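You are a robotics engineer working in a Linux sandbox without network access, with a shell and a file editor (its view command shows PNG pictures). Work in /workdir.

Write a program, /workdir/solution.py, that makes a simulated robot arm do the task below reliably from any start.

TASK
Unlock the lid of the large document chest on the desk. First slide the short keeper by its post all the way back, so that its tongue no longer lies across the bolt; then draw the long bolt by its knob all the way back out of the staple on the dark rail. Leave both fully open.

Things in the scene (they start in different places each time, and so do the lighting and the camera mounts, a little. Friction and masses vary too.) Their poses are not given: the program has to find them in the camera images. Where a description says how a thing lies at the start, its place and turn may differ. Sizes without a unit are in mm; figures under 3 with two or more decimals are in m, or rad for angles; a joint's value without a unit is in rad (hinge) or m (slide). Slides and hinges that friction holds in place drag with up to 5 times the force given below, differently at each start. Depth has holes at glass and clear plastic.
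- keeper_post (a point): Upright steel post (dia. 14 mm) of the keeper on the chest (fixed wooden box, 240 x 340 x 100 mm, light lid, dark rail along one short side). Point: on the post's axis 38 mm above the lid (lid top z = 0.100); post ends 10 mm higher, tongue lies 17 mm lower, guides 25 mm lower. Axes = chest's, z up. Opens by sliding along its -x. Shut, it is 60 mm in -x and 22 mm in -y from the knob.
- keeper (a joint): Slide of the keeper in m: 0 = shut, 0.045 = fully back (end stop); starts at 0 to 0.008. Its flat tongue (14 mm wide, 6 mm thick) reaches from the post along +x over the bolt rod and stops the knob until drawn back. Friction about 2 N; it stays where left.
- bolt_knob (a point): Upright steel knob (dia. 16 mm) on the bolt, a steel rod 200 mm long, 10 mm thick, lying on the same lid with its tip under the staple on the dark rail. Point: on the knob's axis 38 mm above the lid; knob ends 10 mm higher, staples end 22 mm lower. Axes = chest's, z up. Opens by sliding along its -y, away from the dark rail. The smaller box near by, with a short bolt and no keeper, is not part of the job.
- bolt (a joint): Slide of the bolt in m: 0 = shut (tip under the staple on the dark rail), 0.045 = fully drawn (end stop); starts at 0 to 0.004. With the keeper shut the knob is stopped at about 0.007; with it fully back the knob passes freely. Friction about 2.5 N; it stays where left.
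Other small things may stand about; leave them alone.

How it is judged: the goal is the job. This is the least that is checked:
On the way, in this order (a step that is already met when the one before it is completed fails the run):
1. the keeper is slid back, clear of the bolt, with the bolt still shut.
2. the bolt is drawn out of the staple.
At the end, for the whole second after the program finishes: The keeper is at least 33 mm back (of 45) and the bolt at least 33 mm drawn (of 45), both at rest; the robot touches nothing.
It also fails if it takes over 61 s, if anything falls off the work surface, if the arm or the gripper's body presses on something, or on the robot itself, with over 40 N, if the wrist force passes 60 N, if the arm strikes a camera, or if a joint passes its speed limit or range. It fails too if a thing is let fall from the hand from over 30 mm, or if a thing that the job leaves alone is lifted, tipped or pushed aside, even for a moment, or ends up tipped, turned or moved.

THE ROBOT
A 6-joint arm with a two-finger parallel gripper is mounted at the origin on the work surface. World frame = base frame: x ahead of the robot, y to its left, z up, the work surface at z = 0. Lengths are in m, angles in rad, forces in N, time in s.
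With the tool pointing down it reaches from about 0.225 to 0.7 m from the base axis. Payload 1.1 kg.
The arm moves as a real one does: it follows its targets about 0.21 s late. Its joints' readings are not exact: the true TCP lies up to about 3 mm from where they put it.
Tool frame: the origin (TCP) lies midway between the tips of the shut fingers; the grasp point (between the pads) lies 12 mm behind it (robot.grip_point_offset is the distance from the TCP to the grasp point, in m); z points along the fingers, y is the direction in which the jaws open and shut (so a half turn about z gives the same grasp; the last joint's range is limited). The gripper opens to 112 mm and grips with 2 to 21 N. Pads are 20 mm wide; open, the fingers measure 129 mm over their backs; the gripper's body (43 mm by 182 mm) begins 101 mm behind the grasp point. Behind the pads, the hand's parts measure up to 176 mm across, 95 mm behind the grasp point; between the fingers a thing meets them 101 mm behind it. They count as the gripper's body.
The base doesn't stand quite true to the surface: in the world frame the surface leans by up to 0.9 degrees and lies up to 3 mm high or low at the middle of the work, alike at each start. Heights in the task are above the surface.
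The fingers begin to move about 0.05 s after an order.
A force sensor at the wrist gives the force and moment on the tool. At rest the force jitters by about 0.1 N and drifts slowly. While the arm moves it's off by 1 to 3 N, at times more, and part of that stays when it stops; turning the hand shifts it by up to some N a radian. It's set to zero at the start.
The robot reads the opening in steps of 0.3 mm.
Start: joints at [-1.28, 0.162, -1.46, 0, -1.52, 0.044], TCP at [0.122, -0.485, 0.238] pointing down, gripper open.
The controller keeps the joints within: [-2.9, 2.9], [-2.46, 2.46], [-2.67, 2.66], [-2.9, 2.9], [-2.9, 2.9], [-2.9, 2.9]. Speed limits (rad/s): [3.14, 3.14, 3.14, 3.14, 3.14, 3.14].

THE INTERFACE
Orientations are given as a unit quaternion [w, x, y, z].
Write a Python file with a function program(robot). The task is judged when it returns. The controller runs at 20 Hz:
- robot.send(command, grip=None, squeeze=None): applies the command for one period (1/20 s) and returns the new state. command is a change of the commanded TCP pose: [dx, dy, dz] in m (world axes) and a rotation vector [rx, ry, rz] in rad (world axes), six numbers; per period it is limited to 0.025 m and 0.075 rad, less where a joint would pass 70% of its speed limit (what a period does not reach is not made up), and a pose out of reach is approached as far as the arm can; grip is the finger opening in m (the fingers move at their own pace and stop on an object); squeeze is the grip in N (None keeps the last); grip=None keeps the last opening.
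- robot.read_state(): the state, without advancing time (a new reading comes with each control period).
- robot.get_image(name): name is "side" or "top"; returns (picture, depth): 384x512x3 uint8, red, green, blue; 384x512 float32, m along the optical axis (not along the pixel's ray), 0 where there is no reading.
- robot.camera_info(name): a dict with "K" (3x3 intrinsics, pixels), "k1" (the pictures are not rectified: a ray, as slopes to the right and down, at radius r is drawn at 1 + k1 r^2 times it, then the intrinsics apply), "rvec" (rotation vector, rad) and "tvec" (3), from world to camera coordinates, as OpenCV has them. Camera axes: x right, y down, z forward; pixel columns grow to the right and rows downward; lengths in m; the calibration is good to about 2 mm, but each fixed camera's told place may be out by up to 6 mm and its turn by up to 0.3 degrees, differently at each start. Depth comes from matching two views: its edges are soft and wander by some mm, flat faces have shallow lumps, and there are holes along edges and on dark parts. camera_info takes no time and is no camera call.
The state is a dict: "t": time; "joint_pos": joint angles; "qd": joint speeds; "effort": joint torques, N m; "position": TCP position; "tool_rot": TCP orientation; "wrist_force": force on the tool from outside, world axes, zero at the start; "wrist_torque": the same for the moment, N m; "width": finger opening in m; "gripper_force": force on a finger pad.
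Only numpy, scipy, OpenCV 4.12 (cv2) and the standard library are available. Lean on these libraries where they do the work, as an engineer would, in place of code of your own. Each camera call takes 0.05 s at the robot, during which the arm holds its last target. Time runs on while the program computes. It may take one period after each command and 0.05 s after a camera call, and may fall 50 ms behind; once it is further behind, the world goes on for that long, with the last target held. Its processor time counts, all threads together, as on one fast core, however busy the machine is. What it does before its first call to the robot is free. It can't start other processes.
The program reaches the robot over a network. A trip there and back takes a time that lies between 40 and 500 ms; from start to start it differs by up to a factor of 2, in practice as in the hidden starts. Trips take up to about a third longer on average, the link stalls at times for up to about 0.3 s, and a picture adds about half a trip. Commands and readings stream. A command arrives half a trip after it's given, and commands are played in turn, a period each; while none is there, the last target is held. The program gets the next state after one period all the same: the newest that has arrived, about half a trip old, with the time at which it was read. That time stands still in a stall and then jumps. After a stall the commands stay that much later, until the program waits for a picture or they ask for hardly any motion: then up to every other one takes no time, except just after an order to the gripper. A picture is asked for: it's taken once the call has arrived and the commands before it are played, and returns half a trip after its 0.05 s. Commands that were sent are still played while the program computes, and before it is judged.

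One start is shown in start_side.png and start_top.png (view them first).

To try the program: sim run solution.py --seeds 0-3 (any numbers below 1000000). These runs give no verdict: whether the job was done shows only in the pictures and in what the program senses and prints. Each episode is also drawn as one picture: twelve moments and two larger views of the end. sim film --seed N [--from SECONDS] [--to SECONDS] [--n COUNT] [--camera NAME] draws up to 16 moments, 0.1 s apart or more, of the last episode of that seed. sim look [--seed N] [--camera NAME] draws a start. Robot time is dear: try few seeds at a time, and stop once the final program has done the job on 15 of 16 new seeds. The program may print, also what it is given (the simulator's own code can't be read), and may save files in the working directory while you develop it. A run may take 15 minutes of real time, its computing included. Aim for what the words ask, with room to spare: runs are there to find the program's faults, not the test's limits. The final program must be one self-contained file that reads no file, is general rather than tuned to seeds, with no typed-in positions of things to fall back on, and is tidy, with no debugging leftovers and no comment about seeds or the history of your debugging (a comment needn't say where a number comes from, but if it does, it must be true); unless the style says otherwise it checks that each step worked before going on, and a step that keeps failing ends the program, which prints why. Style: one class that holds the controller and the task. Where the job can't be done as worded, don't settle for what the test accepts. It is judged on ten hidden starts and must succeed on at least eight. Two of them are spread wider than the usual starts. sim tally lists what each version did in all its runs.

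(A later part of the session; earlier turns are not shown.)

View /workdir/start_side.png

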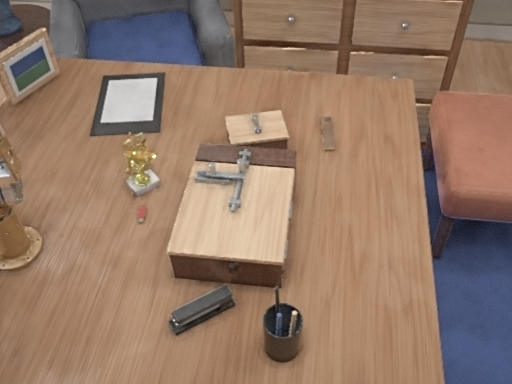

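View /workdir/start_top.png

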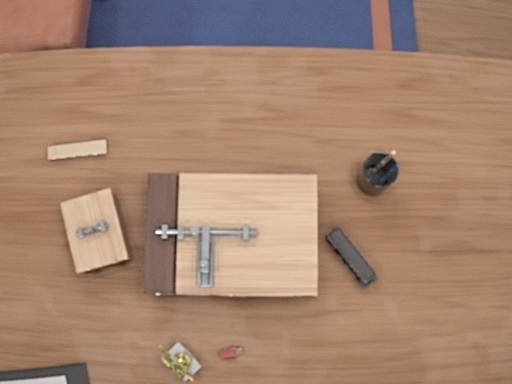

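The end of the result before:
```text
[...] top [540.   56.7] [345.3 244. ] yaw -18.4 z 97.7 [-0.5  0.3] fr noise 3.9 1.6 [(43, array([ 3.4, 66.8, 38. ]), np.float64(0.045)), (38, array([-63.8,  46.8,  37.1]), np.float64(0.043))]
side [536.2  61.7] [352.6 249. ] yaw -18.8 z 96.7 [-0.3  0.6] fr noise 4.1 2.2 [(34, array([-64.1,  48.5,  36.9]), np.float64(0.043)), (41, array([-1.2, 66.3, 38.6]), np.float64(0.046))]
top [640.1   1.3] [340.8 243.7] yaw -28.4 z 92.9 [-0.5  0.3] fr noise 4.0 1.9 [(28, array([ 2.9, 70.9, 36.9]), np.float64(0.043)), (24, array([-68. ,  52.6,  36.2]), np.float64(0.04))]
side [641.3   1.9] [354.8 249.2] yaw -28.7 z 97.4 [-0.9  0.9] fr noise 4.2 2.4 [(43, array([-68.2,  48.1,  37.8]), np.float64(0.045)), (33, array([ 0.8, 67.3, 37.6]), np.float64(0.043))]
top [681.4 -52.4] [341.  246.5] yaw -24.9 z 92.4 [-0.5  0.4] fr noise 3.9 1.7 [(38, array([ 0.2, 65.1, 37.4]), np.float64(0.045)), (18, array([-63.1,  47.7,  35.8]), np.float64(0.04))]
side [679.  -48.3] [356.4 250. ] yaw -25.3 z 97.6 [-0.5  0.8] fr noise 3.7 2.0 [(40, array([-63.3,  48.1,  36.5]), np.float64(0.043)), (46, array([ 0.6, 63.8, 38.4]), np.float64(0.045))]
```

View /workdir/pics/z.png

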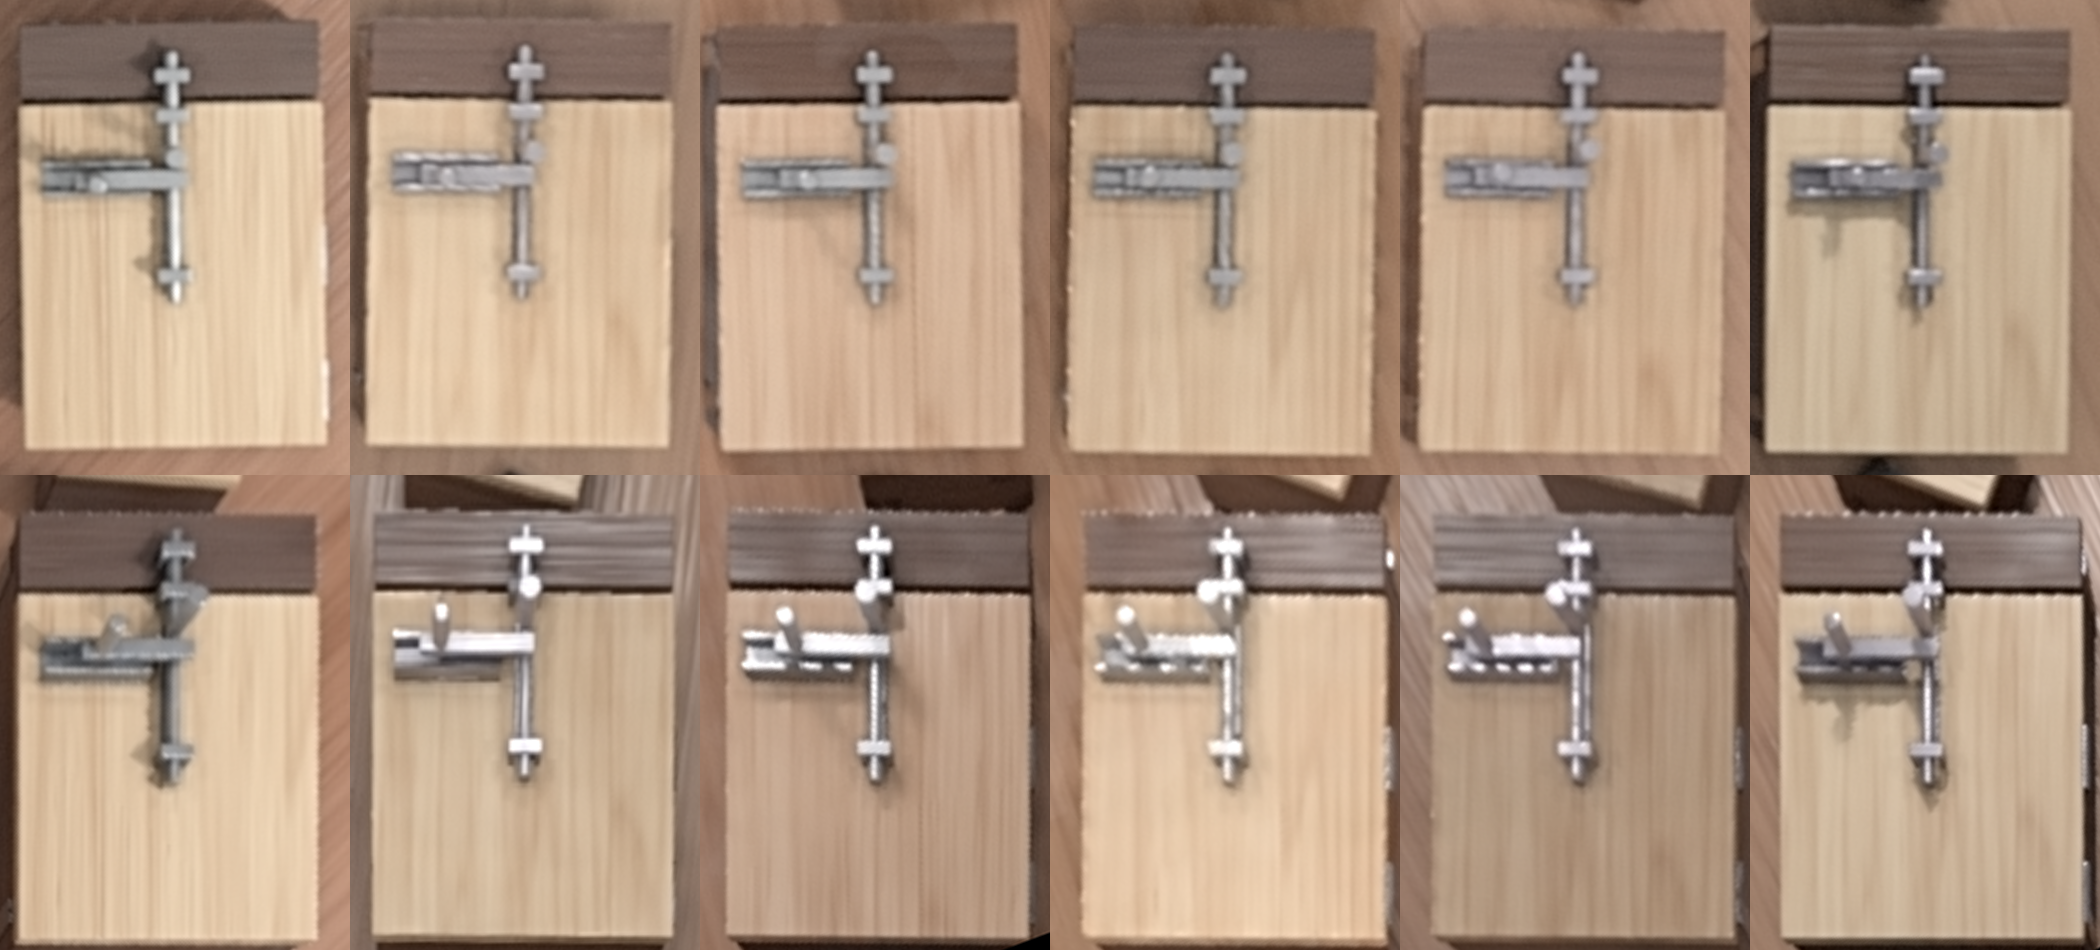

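```bash
cd /workdir; mkdir -p logs; cat > exp.py <<'E'
import numpy as np, cv2, pickle
from scipy import ndimage as ni
from scipy.spatial.transform import Rotation as Ro
def cloud(dep,info):
    v,u=np.mgrid[:384,:512]
    r=cv2.undistortPoints(np.stack([u,v],-1).reshape(-1,1,2).astype('d'),info['K'],np.array([info['k1'],0,0,0])).reshape(384,512,2)
    R=cv2.Rodrigues(info['rvec'])[0]
    return (np.dstack([r,np.ones((384,512))])*dep[...,None]-info['tvec'])@R
def program(robot):
    img,dep=robot.get_image('top');P=cloud(dep,robot.camera_info('top'))
    m=(dep>0)&(abs(P[...,2]-.1)<.016)&(np.hypot(P[...,0],P[...,1])<.95)
    m=ni.binary_opening(m,iterations=3);l,k=ni.label(m);m=l==np.bincount(l.ravel())[1:].argmax()+1
    Q=P[m];c,sz,a=cv2.minAreaRect(Q[:,:2].astype('f')*1000);c=np.array(c)/1000
    a=np.radians(a if sz[0]<sz[1] else a+90)
    ey=np.array([-np.sin(a),np.cos(a)]);y=(Q[:,:2]-c)@ey;g=img[m].mean(1)
    if g[y>.13].mean()>g[y<-.13].mean():a+=np.pi
    Rc=Ro.from_euler('z',a);z=np.median(Q[:,2]);O=np.r_[c,z];print(O,a)
    W=lambda *p:O+Rc.apply(p)
    log=[];s=robot.read_state();C={'p':s['position'].copy(),'R':Ro.from_quat(s['tool_rot'],scalar_first=True),'tag':''}
    def step(d=np.zeros(6),**k):
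        s=robot.send(d,**k);C['p']=C['p']+d[:3];log.append((C['tag'],C['p'].copy(),s));return s
    def hold(n,**k):
        for _ in range(n):s=step(**k)
        return s
    def move(p,R,T,tag,**k):
        C['tag']=tag;d=np.r_[p-C['p'],(R*C['R'].inv()).as_rotvec()];n=int(T*20);u=(1-np.cos(np.linspace(0,np.pi,n+1)))/2
        for f in np.diff(u):step(d*f,**k)
        C['R']=R
    down=lambda y:Ro.from_euler('z',y)*Ro.from_euler('x',np.pi)
    A=down(a);B=down(a+np.pi/2)
    move(W(.05,-.05,.13),A,3,'travel',grip=0,squeeze=10);hold(10)
    move(W(.05,-.05,.015),A,1.2,'down');s=hold(20);f0=s['wrist_force'];C['tag']='touch'
    for i in range(100):
        s=step(np.array([0,0,-.0003,0,0,0]))
        if s['wrist_force'][2]-f0[2]>3:break
    hold(20)
    move(W(.05,-.05,.07),A,.8,'up');
    move(W(-.064,.048,.07),A,1,'over',grip=.045);hold(10)
    move(W(-.064,.048,.032),A,.8,'down');hold(20);C['tag']='pinch'
    hold(30,grip=0,squeeze=4);hold(20,squeeze=10);hold(20,grip=.045)
    move(W(-.064,.048,.07),A,.8,'up');move(W(-.064,.048,.07),B,2,'turn');hold(10)
    move(W(-.064,.048,.032),B,.8,'down');hold(20);C['tag']='grip'
    s=hold(30,grip=0,squeeze=20)
    move(W(-.094,.048,.032),B,1.5,'slide');C['tag']='creep'
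    f0=s['wrist_force'];e=Rc.apply([-1,0,0])
    for i in range(70):
        s=step(np.r_[e*.0003,0,0,0])
        if np.linalg.norm(s['wrist_force']-f0)>20:break
    hold(20);hold(20,grip=.045)
    move(C['p']+[0,0,.05],B,.8,'up');move(np.array([.66,0,.18]),down(0),2,'free');move(np.array([.82,0,.18]),down(0),4,'reach');hold(20)
    pickle.dump((O,a,log),open('/workdir/logs/exp.pkl','wb'))
E
sim run exp.py --seeds 0; cat > pl.py <<'E'
import pickle,numpy as np
from scipy.spatial.transform import Rotation as Ro
np.set_printoptions(precision=1,suppress=True,linewidth=180)
O,a,log=pickle.load(open('logs/exp.pkl','rb'));R=Ro.from_euler('z',-a)
for i,(t,p,s) in enumerate(log):
    if i%(3 if t in('touch','pinch','grip','creep','slide') else 8)==0:print(i,t,'%.2f'%s['t'],R.apply(p-O)*1000,R.apply(s['position']-O)*1000,'F',R.apply(s['wrist_force']),'w %.1f g %.1f'%(s['width']*1000,s['gripper_force']), (s['position']*1000,np.degrees(s['joint_pos'])) if t=='reach' else '')
E
python pl.py
```

```text
seed 0: ran (41.48 s)
  peaks (forces smoothed over 0.04 s; joint_speed as a share of its limit): {'wrist_N': 13.29, 'joint_speed': 0.41}
  printed:
    [ 0.6375578  -0.091967    0.09826351] 6.057557772254221
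seed 0 drawn, picture: /workdir/pics/film_7_0.png
1 run
0 travel 0.27 [-415.  -497.1  135.8] [-415.3 -497.3  135.5] F [ 0.  -0.3 -0.4] w 111.6 g 0.0 
8 travel 0.70 [-389.9 -473.   135.5] [-414.  -496.4  136. ] F [-0.9 -0.4 -0.2] w 89.6 g 0.0 
16 travel 1.08 [-329.1 -414.5  134.7] [-389.6 -474.9  139.9] F [-0.9  0.9  0.6] w 38.2 g 0.0 
24 travel 1.47 [-242.9 -331.6  133.6] [-334.2 -422.4  139.4] F [-0.1 -0.3 -0.5] w 0.5 g 0.0 
32 travel 1.90 [-146.3 -238.7  132.4] [-247.5 -334.8  137.9] F [ 0.5 -0.5  0.1] w 0.5 g 0.0 
40 travel 2.27 [ -55.9 -151.9  131.3] [-160.9 -252.1  137.3] F [-0.8  1.   1.3] w 0.5 g 0.0 
48 travel 2.67 [ 12.5 -86.1 130.5] [ -69.4 -163.6  136.6] F [-0.4 -0.1 -0.4] w 0.5 g 0.0 
56 travel 3.10 [ 47.1 -52.8 130. ] [  8.1 -87.4 135.6] F [0.3 1.6 0.8] w 0.5 g 0.0 
64 travel 3.48 [ 50. -50. 130.] [ 42.9 -52.5 134.7] F [-0.7  0.7 -0.3] w 0.5 g 0.0 
72 down 3.90 [ 50.  -50.  125.6] [ 49.7 -49.7 134.6] F [-0.4 -0.6 -0.4] w 0.5 g 0.0 
80 down 4.29 [ 50. -50.  80.] [ 51.7 -50.8 128.1] F [-0.8 -0.2  0.4] w 0.5 g 0.0 
88 down 4.70 [ 50.  -50.   26.9] [ 51.3 -50.9  86.6] F [-0.6 -1.6  0.6] w 0.5 g 0.0 
96 down 5.09 [ 50. -50.  15.] [ 51.1 -50.9  38.5] F [-1.1 -0.3 -1. ] w 0.5 g 0.0 
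104 down 5.49 [ 50. -50.  15.] [ 51.  -50.9  20.9] F [-0.4 -0.5  0.4] w 0.5 g 0.0 
112 down 5.90 [ 50. -50.  15.] [ 50.9 -50.9  19.5] F [-0.4 -0.4  0.2] w 0.5 g 0.0 
114 touch 5.98 [ 50.  -50.   14.7] [ 50.9 -50.9  19.5] F [-0.5 -0.3  0.2] w 0.5 g 0.0 
117 touch 6.15 [ 50.  -50.   13.8] [ 50.9 -50.9  19.4] F [-0.3 -0.3 -0. ] w 0.5 g 0.0 
120 touch 6.27 [ 50.  -50.   12.9] [ 50.8 -50.9  19.4] F [-0.5 -0.4  0. ] w 0.5 g 0.0 
123 touch 6.43 [ 50. -50.  12.] [ 50.9 -50.9  18.9] F [-0.6 -0.3  0.1] w 0.5 g 0.0 
126 touch 6.59 [ 50.  -50.   11.1] [ 50.8 -50.9  18.1] F [-0.6 -0.3 -0.1] w 0.5 g 0.0 
129 touch 6.75 [ 50.  -50.   10.2] [ 50.8 -50.9  17.2] F [-0.5 -0.1  0.3] w 0.5 g 0.0 
132 touch 6.89 [ 50.  -50.    9.3] [ 50.9 -50.9  16.3] F [-0.6 -0.2  0.6] w 0.5 g 0.0 
135 touch 7.05 [ 50.  -50.    8.4] [ 50.8 -50.9  15.4] F [-0.6 -0.4  0.3] w 0.5 g 0.0 
138 touch 7.20 [ 50.  -50.    7.5] [ 50.9 -50.9  14.5] F [-0.7 -0.   0.2] w 0.5 g 0.0 
141 touch 7.34 [ 50.  -50.    6.6] [ 50.8 -50.9  13.6] F [-0.1 -0.4  0.1] w 0.5 g 0.0 
144 touch 7.49 [ 50.  -50.    5.7] [ 50.9 -50.9  12.7] F [-0.4 -0.2  0.3] w 0.5 g 0.0 
147 touch 7.60 [ 50.  -50.    4.8] [ 50.9 -50.9  12.1] F [-0.3 -0.1 -0. ] w 0.5 g 0.0 
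150 touch 7.78 [ 50.  -50.    3.9] [ 50.8 -50.9  11. ] F [-0.2  0.3 -0.2] w 0.5 g 0.0 
153 touch 7.94 [ 50. -50.   3.] [ 50.8 -50.9  10. ] F [-0.4  0.   0.3] w 0.5 g 0.0 
156 touch 8.10 [ 50.  -50.    2.1] [ 50.8 -50.9   9.1] F [-0.3  0.1  0.4] w 0.5 g 0.0 
159 touch 8.23 [ 50.  -50.    1.2] [ 50.8 -50.9   8.3] F [-0.5 -0.1  0.5] w 0.5 g 0.0 
162 touch 8.40 [ 50.  -50.    0.3] [ 50.8 -50.9   7.3] F [-0.6 -0.5  0.5] w 0.5 g 0.0 
165 touch 8.52 [ 50.  -50.   -0.6] [ 50.8 -50.9   6.6] F [-0.7 -0.1  0.2] w 0.5 g 0.0 
168 touch 8.70 [ 50.  -50.   -1.5] [ 50.8 -50.9   5.5] F [-0.5 -0.5  0.3] w 0.5 g 0.0 
171 touch 8.84 [ 50.  -50.   -2.4] [ 50.8 -50.9   4.6] F [-0.6 -0.2  0.1] w 0.5 g 0.0 
174 touch 8.98 [ 50.  -50.   -3.3] [ 50.8 -50.9   3.8] F [-0.7 -0.5  0.5] w 0.5 g 0.0 
177 touch 9.14 [ 50.  -50.   -4.2] [ 50.8 -50.9   2.8] F [-0.5 -0.3  0.4] w 0.5 g 0.0 
180 touch 9.28 [ 50.  -50.   -5.1] [ 50.8 -50.9   2. ] F [-0.6 -0.3  0.6] w 0.5 g 0.0 
183 touch 9.45 [ 50. -50.  -6.] [ 50.8 -50.9   1. ] F [-0.5 -0.3  0.3] w 0.5 g 0.0 
186 touch 9.57 [ 50.  -50.   -6.9] [ 50.8 -50.9   0.3] F [-0.3 -0.4  0.2] w 0.5 g 0.0 
189 touch 9.74 [ 50.  -50.   -7.8] [ 50.8 -50.8  -0.8] F [-0.6 -0.5  0.2] w 0.5 g 0.0 
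192 touch 9.90 [ 50.  -50.   -8.7] [ 50.9 -50.8  -0.8] F [-1.4 -0.5  2.1] w 0.5 g 1.0 
195 touch 10.04 [ 50.  -50.   -9.3] [ 50.9 -50.8  -0.9] F [-2.5 -0.6  4.6] w 0.5 g 2.2 
198 touch 10.18 [ 50.  -50.   -9.3] [ 50.9 -50.8  -0.9] F [-3.3 -0.5  6.7] w 0.5 g 3.2 
201 touch 10.35 [ 50.  -50.   -9.3] [ 50.9 -50.8  -0.9] F [-4.1 -0.6  8.3] w 0.5 g 4.0 
204 touch 10.50 [ 50.  -50.   -9.3] [ 50.9 -50.8  -0.9] F [-4.4 -0.4  8.9] w 0.5 g 4.3 
207 touch 10.60 [ 50.  -50.   -9.3] [ 50.9 -50.8  -0.9] F [-4.4 -0.4  9.2] w 0.5 g 4.3 
210 touch 10.78 [ 50.  -50.   -9.3] [ 50.9 -50.8  -0.9] F [-4.6 -0.6  9.1] w 0.5 g 4.4 
213 touch 10.95 [ 50.  -50.   -9.3] [ 50.9 -50.8  -0.9] F [-4.6 -0.5  9.1] w 0.5 g 4.4 
216 up 11.07 [ 50.  -50.   -6.3] [ 50.9 -50.8  -0.9] F [-4.6 -0.4  9. ] w 0.5 g 4.4 
224 up 11.48 [ 50.  -50.   45.5] [ 50.9 -50.8  -0.9] F [-1.  -0.5  3.3] w 0.5 g 1.7 
232 over 11.88 [ 47.2 -47.6  70. ] [ 50.9 -50.9  40.8] F [-1.2 -1.7 -0.3] w 0.5 g 0.0 
240 over 12.28 [-7. -1. 70.] [ 49.8 -50.7  74.1] F [-0.5  0.1 -0.1] w 22.5 g 0.0 
248 over 12.69 [-61.2  45.6  70. ] [ 2.5 -7.7 76.8] F [-0.9 -1.2 -0.1] w 45.0 g 0.0 
256 over 13.09 [-64.  48.  70.] [-53.7  42.2  77.1] F [-0.3  0.5 -0. ] w 45.0 g 0.0 
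264 down 13.50 [-64.   48.   64.4] [-62.8  46.9  74.5] F [-0.8 -0.2  0. ] w 45.0 g 0.0 
272 down 13.87 [-64.   48.   37.6] [-63.   47.1  70.7] F [-1.  -0.3  0.5] w 45.0 g 0.0 
280 down 14.29 [-64.  48.  32.] [-63.2  47.2  44.9] F [-0.4  0.2  0.4] w 45.0 g 0.0 
288 down 14.68 [-64.  48.  32.] [-63.1  47.2  36.9] F [-0.5 -0.3 -0.1] w 45.0 g 0.0 
296 down 15.09 [-64.  48.  32.] [-63.1  47.2  36.5] F [-0.6 -0.3  0.2] w 45.0 g 0.0 
297 pinch 15.14 [-64.  48.  32.] [-63.1  47.2  36.5] F [-0.7 -0.2  0. ] w 45.0 g 0.0 
300 pinch 15.28 [-64.  48.  32.] [-63.1  47.2  36.4] F [-0.5 -0.3  0.1] w 45.0 g 0.0 
303 pinch 15.43 [-64.  48.  32.] [-63.1  47.2  36.4] F [-0.4 -0.4  0.2] w 38.7 g 0.0 
306 pinch 15.59 [-64.  48.  32.] [-63.1  47.2  36.4] F [-0.6 -0.4  0.2] w 17.2 g 0.0 
309 pinch 15.74 [-64.  48.  32.] [-63.1  45.5  36.4] F [-0.6 -0.6  1.1] w 13.8 g 4.0 
312 pinch 15.90 [-64.  48.  32.] [-63.1  45.5  36.4] F [-1.1 -0.4  0.9] w 13.8 g 4.0 
315 pinch 16.04 [-64.  48.  32.] [-63.1  45.5  36.4] F [-1.2 -0.1  1. ] w 13.8 g 4.0 
318 pinch 16.20 [-64.  48.  32.] [-63.1  45.5  36.4] F [-1.3 -0.1  0.9] w 13.8 g 4.0 
321 pinch 16.32 [-64.  48.  32.] [-63.1  45.5  36.4] F [-1.4 -0.1  1.1] w 13.8 g 4.0 
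324 pinch 16.50 [-64.  48.  32.] [-63.1  45.5  36.4] F [-1.3  0.   0.9] w 13.8 g 4.0 
327 pinch 16.61 [-64.  48.  32.] [-63.1  45.5  36.4] F [-1.2  0.   0.9] w 13.8 g 4.0 
330 pinch 16.77 [-64.  48.  32.] [-63.1  45.5  36.4] F [-1.3 -0.   1.1] w 13.8 g 4.0 
333 pinch 16.94 [-64.  48.  32.] [-63.1  45.5  36.4] F [-1.5 -0.1  1. ] w 13.8 g 10.0 
336 pinch 17.09 [-64.  48.  32.] [-63.1  45.5  36.4] F [-1.3 -0.1  1.1] w 13.8 g 10.0 
339 pinch 17.25 [-64.  48.  32.] [-63.1  45.5  36.4] F [-1.6 -0.   1. ] w 13.8 g 10.0 
342 pinch 17.38 [-64.  48.  32.] [-63.1  45.5  36.4] F [-1.2 -0.1  1.1] w 13.8 g 10.0 
345 pinch 17.55 [-64.  48.  32.] [-63.1  45.5  36.4] F [-1.2 -0.   0.9] w 13.8 g 10.0 
348 pinch 17.69 [-64.  48.  32.] [-63.1  45.5  36.4] F [-1.3 -0.1  0.9] w 13.8 g 10.0 
351 pinch 17.80 [-64.  48.  32.] [-63.1  45.5  36.4] F [-1.4  0.1  1. ] w 13.8 g 10.0 
354 pinch 18.00 [-64.  48.  32.] [-62.7  45.7  36.3] F [-0.7  0.2  0.1] w 27.0 g 0.0 
357 pinch 18.14 [-64.  48.  32.] [-63.   45.8  36.3] F [-0.7 -0.3  0.3] w 42.9 g 0.0 
360 pinch 18.27 [-64.  48.  32.] [-63.   45.9  36.3] F [-0.4 -0.3  0. ] w 44.8 g 0.0 
363 pinch 18.38 [-64.  48.  32.] [-63.1  46.1  36.2] F [-0.5 -0.2  0.3] w 45.0 g 0.0 
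366 pinch 18.57 [-64.  48.  32.] [-63.1  46.5  36.3] F [-0.5 -0.3  0.4] w 45.0 g 0.0 
368 up 18.68 [-64.   48.   33.4] [-63.2  46.7  36.3] F [-0.6 -0.2  0.1] w 45.0 g 0.0 
376 up 19.10 [-64.   48.   58.3] [-64.5  46.6  36.3] F [-0.4 -0.4  0. ] w 45.0 g 0.0 
384 turn 19.50 [-64.  48.  70.] [-63.3  47.1  59.5] F [-0.4  0.   0.1] w 45.0 g 0.0 
392 turn 19.89 [-64.  48.  70.] [-63.2  47.2  73.5] F [-1.  -0.6 -0.2] w 45.0 g 0.0 
400 turn 20.28 [-64.  48.  70.] [-63.3  47.6  74.2] F [-0.4 -0.9  0.5] w 45.0 g 0.0 
408 turn 20.70 [-64.  48.  70.] [-63.5  48.4  74.3] F [ 0.3 -0.5 -1.2] w 45.0 g 0.0 
416 turn 21.10 [-64.  48.  70.] [-63.5  48.5  74.7] F [ 0.5 -0.4  0.2] w 45.0 g 0.0 
424 turn 21.48 [-64.  48.  70.] [-63.4  48.5  75.5] F [-0.7 -1.1 -0.1] w 45.0 g 0.0 
432 turn 21.87 [-64.  48.  70.] [-63.3  48.   75.9] F [-0.  -0.7  0.5] w 45.0 g 0.0 
440 down 22.15 [-64.  48.  51.] [-63.1  47.3  75.3] F [-0.4 -0.7 -0.2] w 45.0 g 0.0 
448 down 22.70 [-64.  48.  32.] [-62.4  47.3  64.5] F [-0.4 -0.6  0.8] w 45.0 g 0.0 
456 down 23.09 [-64.  48.  32.] [-63.2  47.1  41. ] F [-0.7 -1.   0.1] w 45.0 g 0.0 
464 down 23.47 [-64.  48.  32.] [-63.1  47.2  36.7] F [-0.4 -0.9  0.1] w 45.0 g 0.0 
471 grip 23.81 [-64.  48.  32.] [-63.1  47.2  36.5] F [-0.4 -0.8  0.2] w 45.0 g 0.0 
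474 grip 24.00 [-64.  48.  32.] [-63.1  47.1  36.4] F [-0.5 -1.   0.1] w 42.1 g 0.0 
477 grip 24.06 [-64.  48.  32.] [-63.1  47.1  36.4] F [-0.4 -0.9  0. ] w 35.8 g 0.0 
480 grip 24.29 [-64.  48.  32.] [-64.   47.1  36.4] F [-1.8 -1.   1.1] w 13.5 g 20.0 
483 grip 24.45 [-64.  48.  32.] [-64.   47.1  36.4] F [-2.  -1.1  1.9] w 13.5 g 20.0 
486 grip 24.58 [-64.  48.  32.] [-64.   47.1  36.4] F [-2.  -0.9  2.1] w 13.5 g 20.0 
489 grip 24.74 [-64.  48.  32.] [-64.   47.1  36.4] F [-2.2 -1.1  2.2] w 13.5 g 20.0 
492 grip 24.86 [-64.  48.  32.] [-64.   47.1  36.4] F [-2.  -0.8  2.2] w 13.5 g 20.0 
495 grip 25.02 [-64.  48.  32.] [-64.   47.1  36.4] F [-2.1 -0.9  2.1] w 13.5 g 20.0 
498 grip 25.19 [-64.  48.  32.] [-64.   47.1  36.4] F [-2.1 -0.9  2.1] w 13.5 g 20.0 
501 slide 25.35 [-64.7  48.   32. ] [-64.   47.1  36.4] F [-2.3 -1.   2.1] w 13.5 g 20.0 
504 slide 25.46 [-66.9  48.   32. ] [-64.   47.1  36.4] F [-2.4 -0.9  2. ] w 13.5 g 20.0 
507 slide 25.60 [-70.2  48.   32. ] [-64.   47.1  36.3] F [-2.  -1.   2.6] w 13.5 g 20.0 
510 slide 25.78 [-74.4  48.   32. ] [-64.   47.1  36.3] F [-1.3 -0.2  4. ] w 13.5 g 20.0 
513 slide 25.78 [-79.  48.  32.] [-64.   47.1  36.3] F [-1.3 -0.2  4. ] w 13.5 g 20.0 
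516 slide 26.09 [-83.6  48.   32. ] [-66.2  47.1  36.4] F [ 4.4 -0.8  1.3] w 13.5 g 20.1 
519 slide 26.23 [-87.8  48.   32. ] [-69.7  47.1  36.4] F [ 4.1 -0.4  0.9] w 13.5 g 20.0 
522 slide 26.40 [-91.1  48.   32. ] [-75.5  47.   36.5] F [ 5.2 -0.8  0.9] w 13.5 g 20.0 
525 slide 26.55 [-93.3  48.   32. ] [-80.4  47.   36.5] F [4.5 0.  0.4] w 13.5 g 20.0 
528 slide 26.69 [-94.  48.  32.] [-84.6  47.   36.5] F [4.1 0.3 0.7] w 13.5 g 20.0 
531 creep 26.84 [-94.9  48.   32. ] [-88.3  46.9  36.6] F [ 3.4 -0.6  0.9] w 13.5 g 20.0 
534 creep 26.92 [-95.8  48.   32. ] [-89.7  46.9  36.6] F [4.2 0.1 0.6] w 13.5 g 20.0 
537 creep 27.12 [-96.7  48.   32. ] [-92.3  46.9  36.6] F [4.7 0.2 0.6] w 13.5 g 20.0 
540 creep 27.29 [-97.6  48.   32. ] [-93.5  46.9  36.6] F [4.6 0.1 0.9] w 13.5 g 20.0 
543 creep 27.43 [-98.5  48.   32. ] [-94.1  46.9  36.6] F [ 4.6 -0.1  1.4] w 13.5 g 20.0 
546 creep 27.58 [-99.4  48.   32. ] [-94.9  46.9  36.6] F [4.4 0.2 1.6] w 13.5 g 20.0 
549 creep 27.75 [-100.3   48.    32. ] [-95.9  46.9  36.6] F [ 4.2 -0.2  1.7] w 13.5 g 20.0 
552 creep 27.87 [-101.2   48.    32. ] [-96.6  46.9  36.6] F [ 4.2 -0.4  1.8] w 13.5 g 20.0 
555 creep 28.05 [-102.1   48.    32. ] [-97.7  46.9  36.6] F [ 4.2 -0.2  2.2] w 13.5 g 20.0 
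558 creep 28.19 [-103.   48.   32.] [-98.5  46.9  36.6] F [ 4.1 -0.2  2. ] w 13.5 g 20.0 
561 creep 28.32 [-103.9   48.    32. ] [-99.3  46.9  36.6] F [4.1 0.1 2.1] w 13.5 g 20.0 
564 creep 28.42 [-104.8   48.    32. ] [-99.8  46.9  36.6] F [ 4.  -0.2  2.6] w 13.5 g 20.0 
567 creep 28.42 [-105.7   48.    32. ] [-99.8  46.9  36.6] F [ 4.  -0.2  2.6] w 13.5 g 20.0 
570 creep 28.79 [-106.6   48.    32. ] [-102.1   46.9   36.7] F [ 4.4 -0.5  2.7] w 13.5 g 20.0 
573 creep 28.93 [-107.5   48.    32. ] [-102.8   46.9   36.7] F [ 4.5 -0.4  2.8] w 13.5 g 20.0 
576 creep 29.09 [-108.4   48.    32. ] [-103.6   46.8   36.7] F [ 4.6 -0.7  2.9] w 13.5 g 20.0 
579 creep 29.25 [-109.3   48.    32. ] [-104.5   46.8   36.7] F [ 4.1 -0.8  3. ] w 13.5 g 20.0 
582 creep 29.40 [-110.2   48.    32. ] [-105.4   46.8   36.7] F [ 4.2 -0.8  3.3] w 13.5 g 20.0 
585 creep 29.53 [-111.1   48.    32. ] [-106.2   46.8   36.7] F [ 4.1 -0.2  2.8] w 13.5 g 20.0 
588 creep 29.68 [-112.   48.   32.] [-107.1   46.8   36.7] F [ 4.2 -0.6  3.1] w 13.5 g 20.0 
591 creep 29.85 [-112.9   48.    32. ] [-108.1   46.8   36.7] F [ 4.5 -0.3  3.3] w 13.5 g 20.0 
594 creep 29.97 [-113.8   48.    32. ] [-108.2   46.8   36.7] F [ 5.7 -0.4  3. ] w 13.5 g 20.0 
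597 creep 30.14 [-114.7   48.    32. ] [-108.2   46.8   36.7] F [ 7.2 -0.7  2.4] w 13.5 g 20.0 
600 creep 30.15 [-115.   48.   32.] [-108.2   46.8   36.7] F [ 7.2 -0.8  2.3] w 13.5 g 20.0 
603 creep 30.43 [-115.   48.   32.] [-108.3   46.8   36.7] F [ 9.9 -0.5  0.7] w 13.5 g 20.0 
606 creep 30.58 [-115.   48.   32.] [-108.3   46.8   36.8] F [11.4 -0.7 -0.1] w 13.5 g 20.0 
609 creep 30.75 [-115.   48.   32.] [-108.3   46.8   36.8] F [12.4 -0.4 -0.5] w 13.5 g 20.1 
612 creep 30.88 [-115.   48.   32.] [-108.3   46.8   36.8] F [13.  -0.4 -0.6] w 13.5 g 20.1 
615 creep 31.05 [-115.   48.   32.] [-108.3   46.8   36.8] F [13.  -0.3 -0.8] w 13.5 g 20.1 
618 creep 31.18 [-115.   48.   32.] [-108.3   46.8   36.8] F [13.1 -0.4 -0.7] w 13.5 g 20.1 
621 creep 31.32 [-115.   48.   32.] [-108.3   46.8   36.8] F [13.1 -0.4 -0.8] w 13.5 g 20.1 
624 creep 31.49 [-115.   48.   32.] [-108.6   46.8   36.6] F [10.8 -0.6  1.2] w 14.6 g 6.2 
627 creep 31.62 [-115.   48.   32.] [-115.7   47.1   35.4] F [ 0.7 -1.3  2.6] w 29.1 g 0.6 
630 creep 31.80 [-115.   48.   32.] [-120.1   49.5   32.1] F [ 0.1 -0.8  0.2] w 44.3 g 0.0 
633 creep 31.82 [-115.   48.   32.] [-119.7   49.8   32.1] F [ 0.4 -0.5  0.4] w 44.5 g 0.0 
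636 creep 32.08 [-115.   48.   32.] [-119.    49.4   32.1] F [-0.2 -0.7  0.2] w 45.0 g 0.0 
640 up 32.27 [-115.    48.    33.9] [-118.6   49.5   32.3] F [-0.3 -1.   0.1] w 45.0 g 0.0 
648 up 32.67 [-115.    48.    66.6] [-118.9   49.3   35. ] F [-0.4 -1.1 -0. ] w 45.0 g 0.0 
656 free 33.07 [-114.3   48.3   82. ] [-114.7   47.4   67.3] F [-0.2 -1.   0.5] w 45.0 g 0.0 
664 free 33.48 [-98.   54.8  82. ] [-113.3   47.3   86.2] F [-0.5 -0.3  0. ] w 45.0 g 0.0 
672 free 33.89 [-65.9  67.7  81.9] [-97.4  52.6  88.2] F [ 0.4 -2.   1.3] w 45.0 g 0.0 
680 free 34.29 [-30.5  81.9  81.8] [-66.5  64.9  88.2] F [-1.  -1.1 -0.2] w 45.0 g 0.0 
688 free 34.70 [-5.  92.1 81.8] [-30.8  79.   87.9] F [-0.7 -1.2 -0. ] w 45.0 g 0.0 
696 reach 35.10 [ 1.5 94.7 81.7] [-9.6 87.7 88. ] F [ 0.7 -0.9  0.5] w 45.0 g 0.0 (array([647.8,  -4.4, 186.2]), array([  1.6,  32.6, -59.9,  -0.1, -87. ,  -6.3]))
704 reach 35.50 [ 7.2 96.  81.7] [ 1.7 92.6 87.2] F [-0.7 -0.8  0.6] w 45.0 g 0.0 (array([660. ,  -2.1, 185.5]), array([  1.8,  34.8, -56.7,  -0.1, -88. ,   1.2]))
712 reach 35.88 [20.  98.9 81.7] [ 6.9 94.9 86.3] F [-0.9 -0.7  0.4] w 45.0 g 0.0 (array([665.5,  -1. , 184.5]), array([  1.9,  35.9, -55.2,  -0.2, -88.5,   1.7]))
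720 reach 36.30 [ 38.5 103.2  81.7] [19.  98.1 86.2] F [-0.6 -0.6 -0.2] w 45.0 g 0.0 (array([678.1,  -0.6, 184.4]), array([  1.9,  38.2, -51.7,  -0.2, -89.8,   1.7]))
728 reach 36.69 [ 61.1 108.4  81.7] [ 36.4 102.5  86.2] F [-0.5 -0.1 -0.9] w 45.0 g 0.0 (array([695.9,  -0.2, 184.5]), array([  1.9,  41.8, -46.1,  -0.2, -91.8,   1.6]))
736 reach 37.06 [ 85.4 114.   81.7] [ 56.5 106.8  86.2] F [-0.3 -0.9 -0. ] w 45.0 g 0.0 (array([716.6,  -0.5, 184.5]), array([  1.8,  46.3, -38.8,  -0.2, -94.5,   1.6]))
744 reach 37.50 [109.1 119.4  81.7] [ 83.3 113.   86.3] F [-0.2 -1.3 -0.3] w 45.0 g 0.0 (array([744.1,  -0.5, 184.6]), array([  1.7,  54. , -26. ,  -0.2, -99.7,   1.5]))
752 reach 37.90 [129.9 124.2  81.7] [107.3 118.5  84.8] F [-0.9 -0.9  1.1] w 45.0 g 0.0 (array([768.6,  -0.5, 183.1]), array([   1.7,   66. ,   -4.6,   -0.2, -108.6,    1.4]))
760 reach 38.29 [145.8 127.8  81.7] [111.9 119.2  80. ] F [-0.9  0.1 -0. ] w 45.0 g 0.0 (array([773.3,  -0.8, 178.2]), array([   1.6,   68.8,   -0.2,   -0.2, -109.9,    1.4]))
768 reach 38.67 [155.1 130.   81.7] [116.8 120.2  75.5] F [-0.7  0.1 -0.4] w 45.0 g 0.0 (array([778.3,  -1. , 173.7]), array([   1.6,   69.2,   -0. ,   -0.2, -109. ,    1.4]))
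776 reach 39.05 [157.2 130.5  81.7] [119.8 120.9  72.6] F [-0.6 -0.1  0.3] w 45.0 g 0.0 (array([781.4,  -1. , 170.9]), array([   1.6,   69.4,   -0. ,   -0.2, -108.5,    1.4]))
784 reach 39.45 [157.2 130.5  81.7] [121.  121.1  71.5] F [-0.9 -0.3  0.3] w 45.0 g 0.0 (array([782.6,  -1. , 169.8]), array([   1.6,   69.5,   -0. ,   -0.2, -108.2,    1.4]))
792 reach 39.86 [157.2 130.5  81.7] [121.1 121.2  71.4] F [-0.7 -0.1  0.3] w 45.0 g 0.0 (array([782.7,  -1. , 169.7]), array([   1.6,   69.5,   -0. ,   -0.2, -108.2,    1.4]))
```

View /workdir/pics/film_7_0.png

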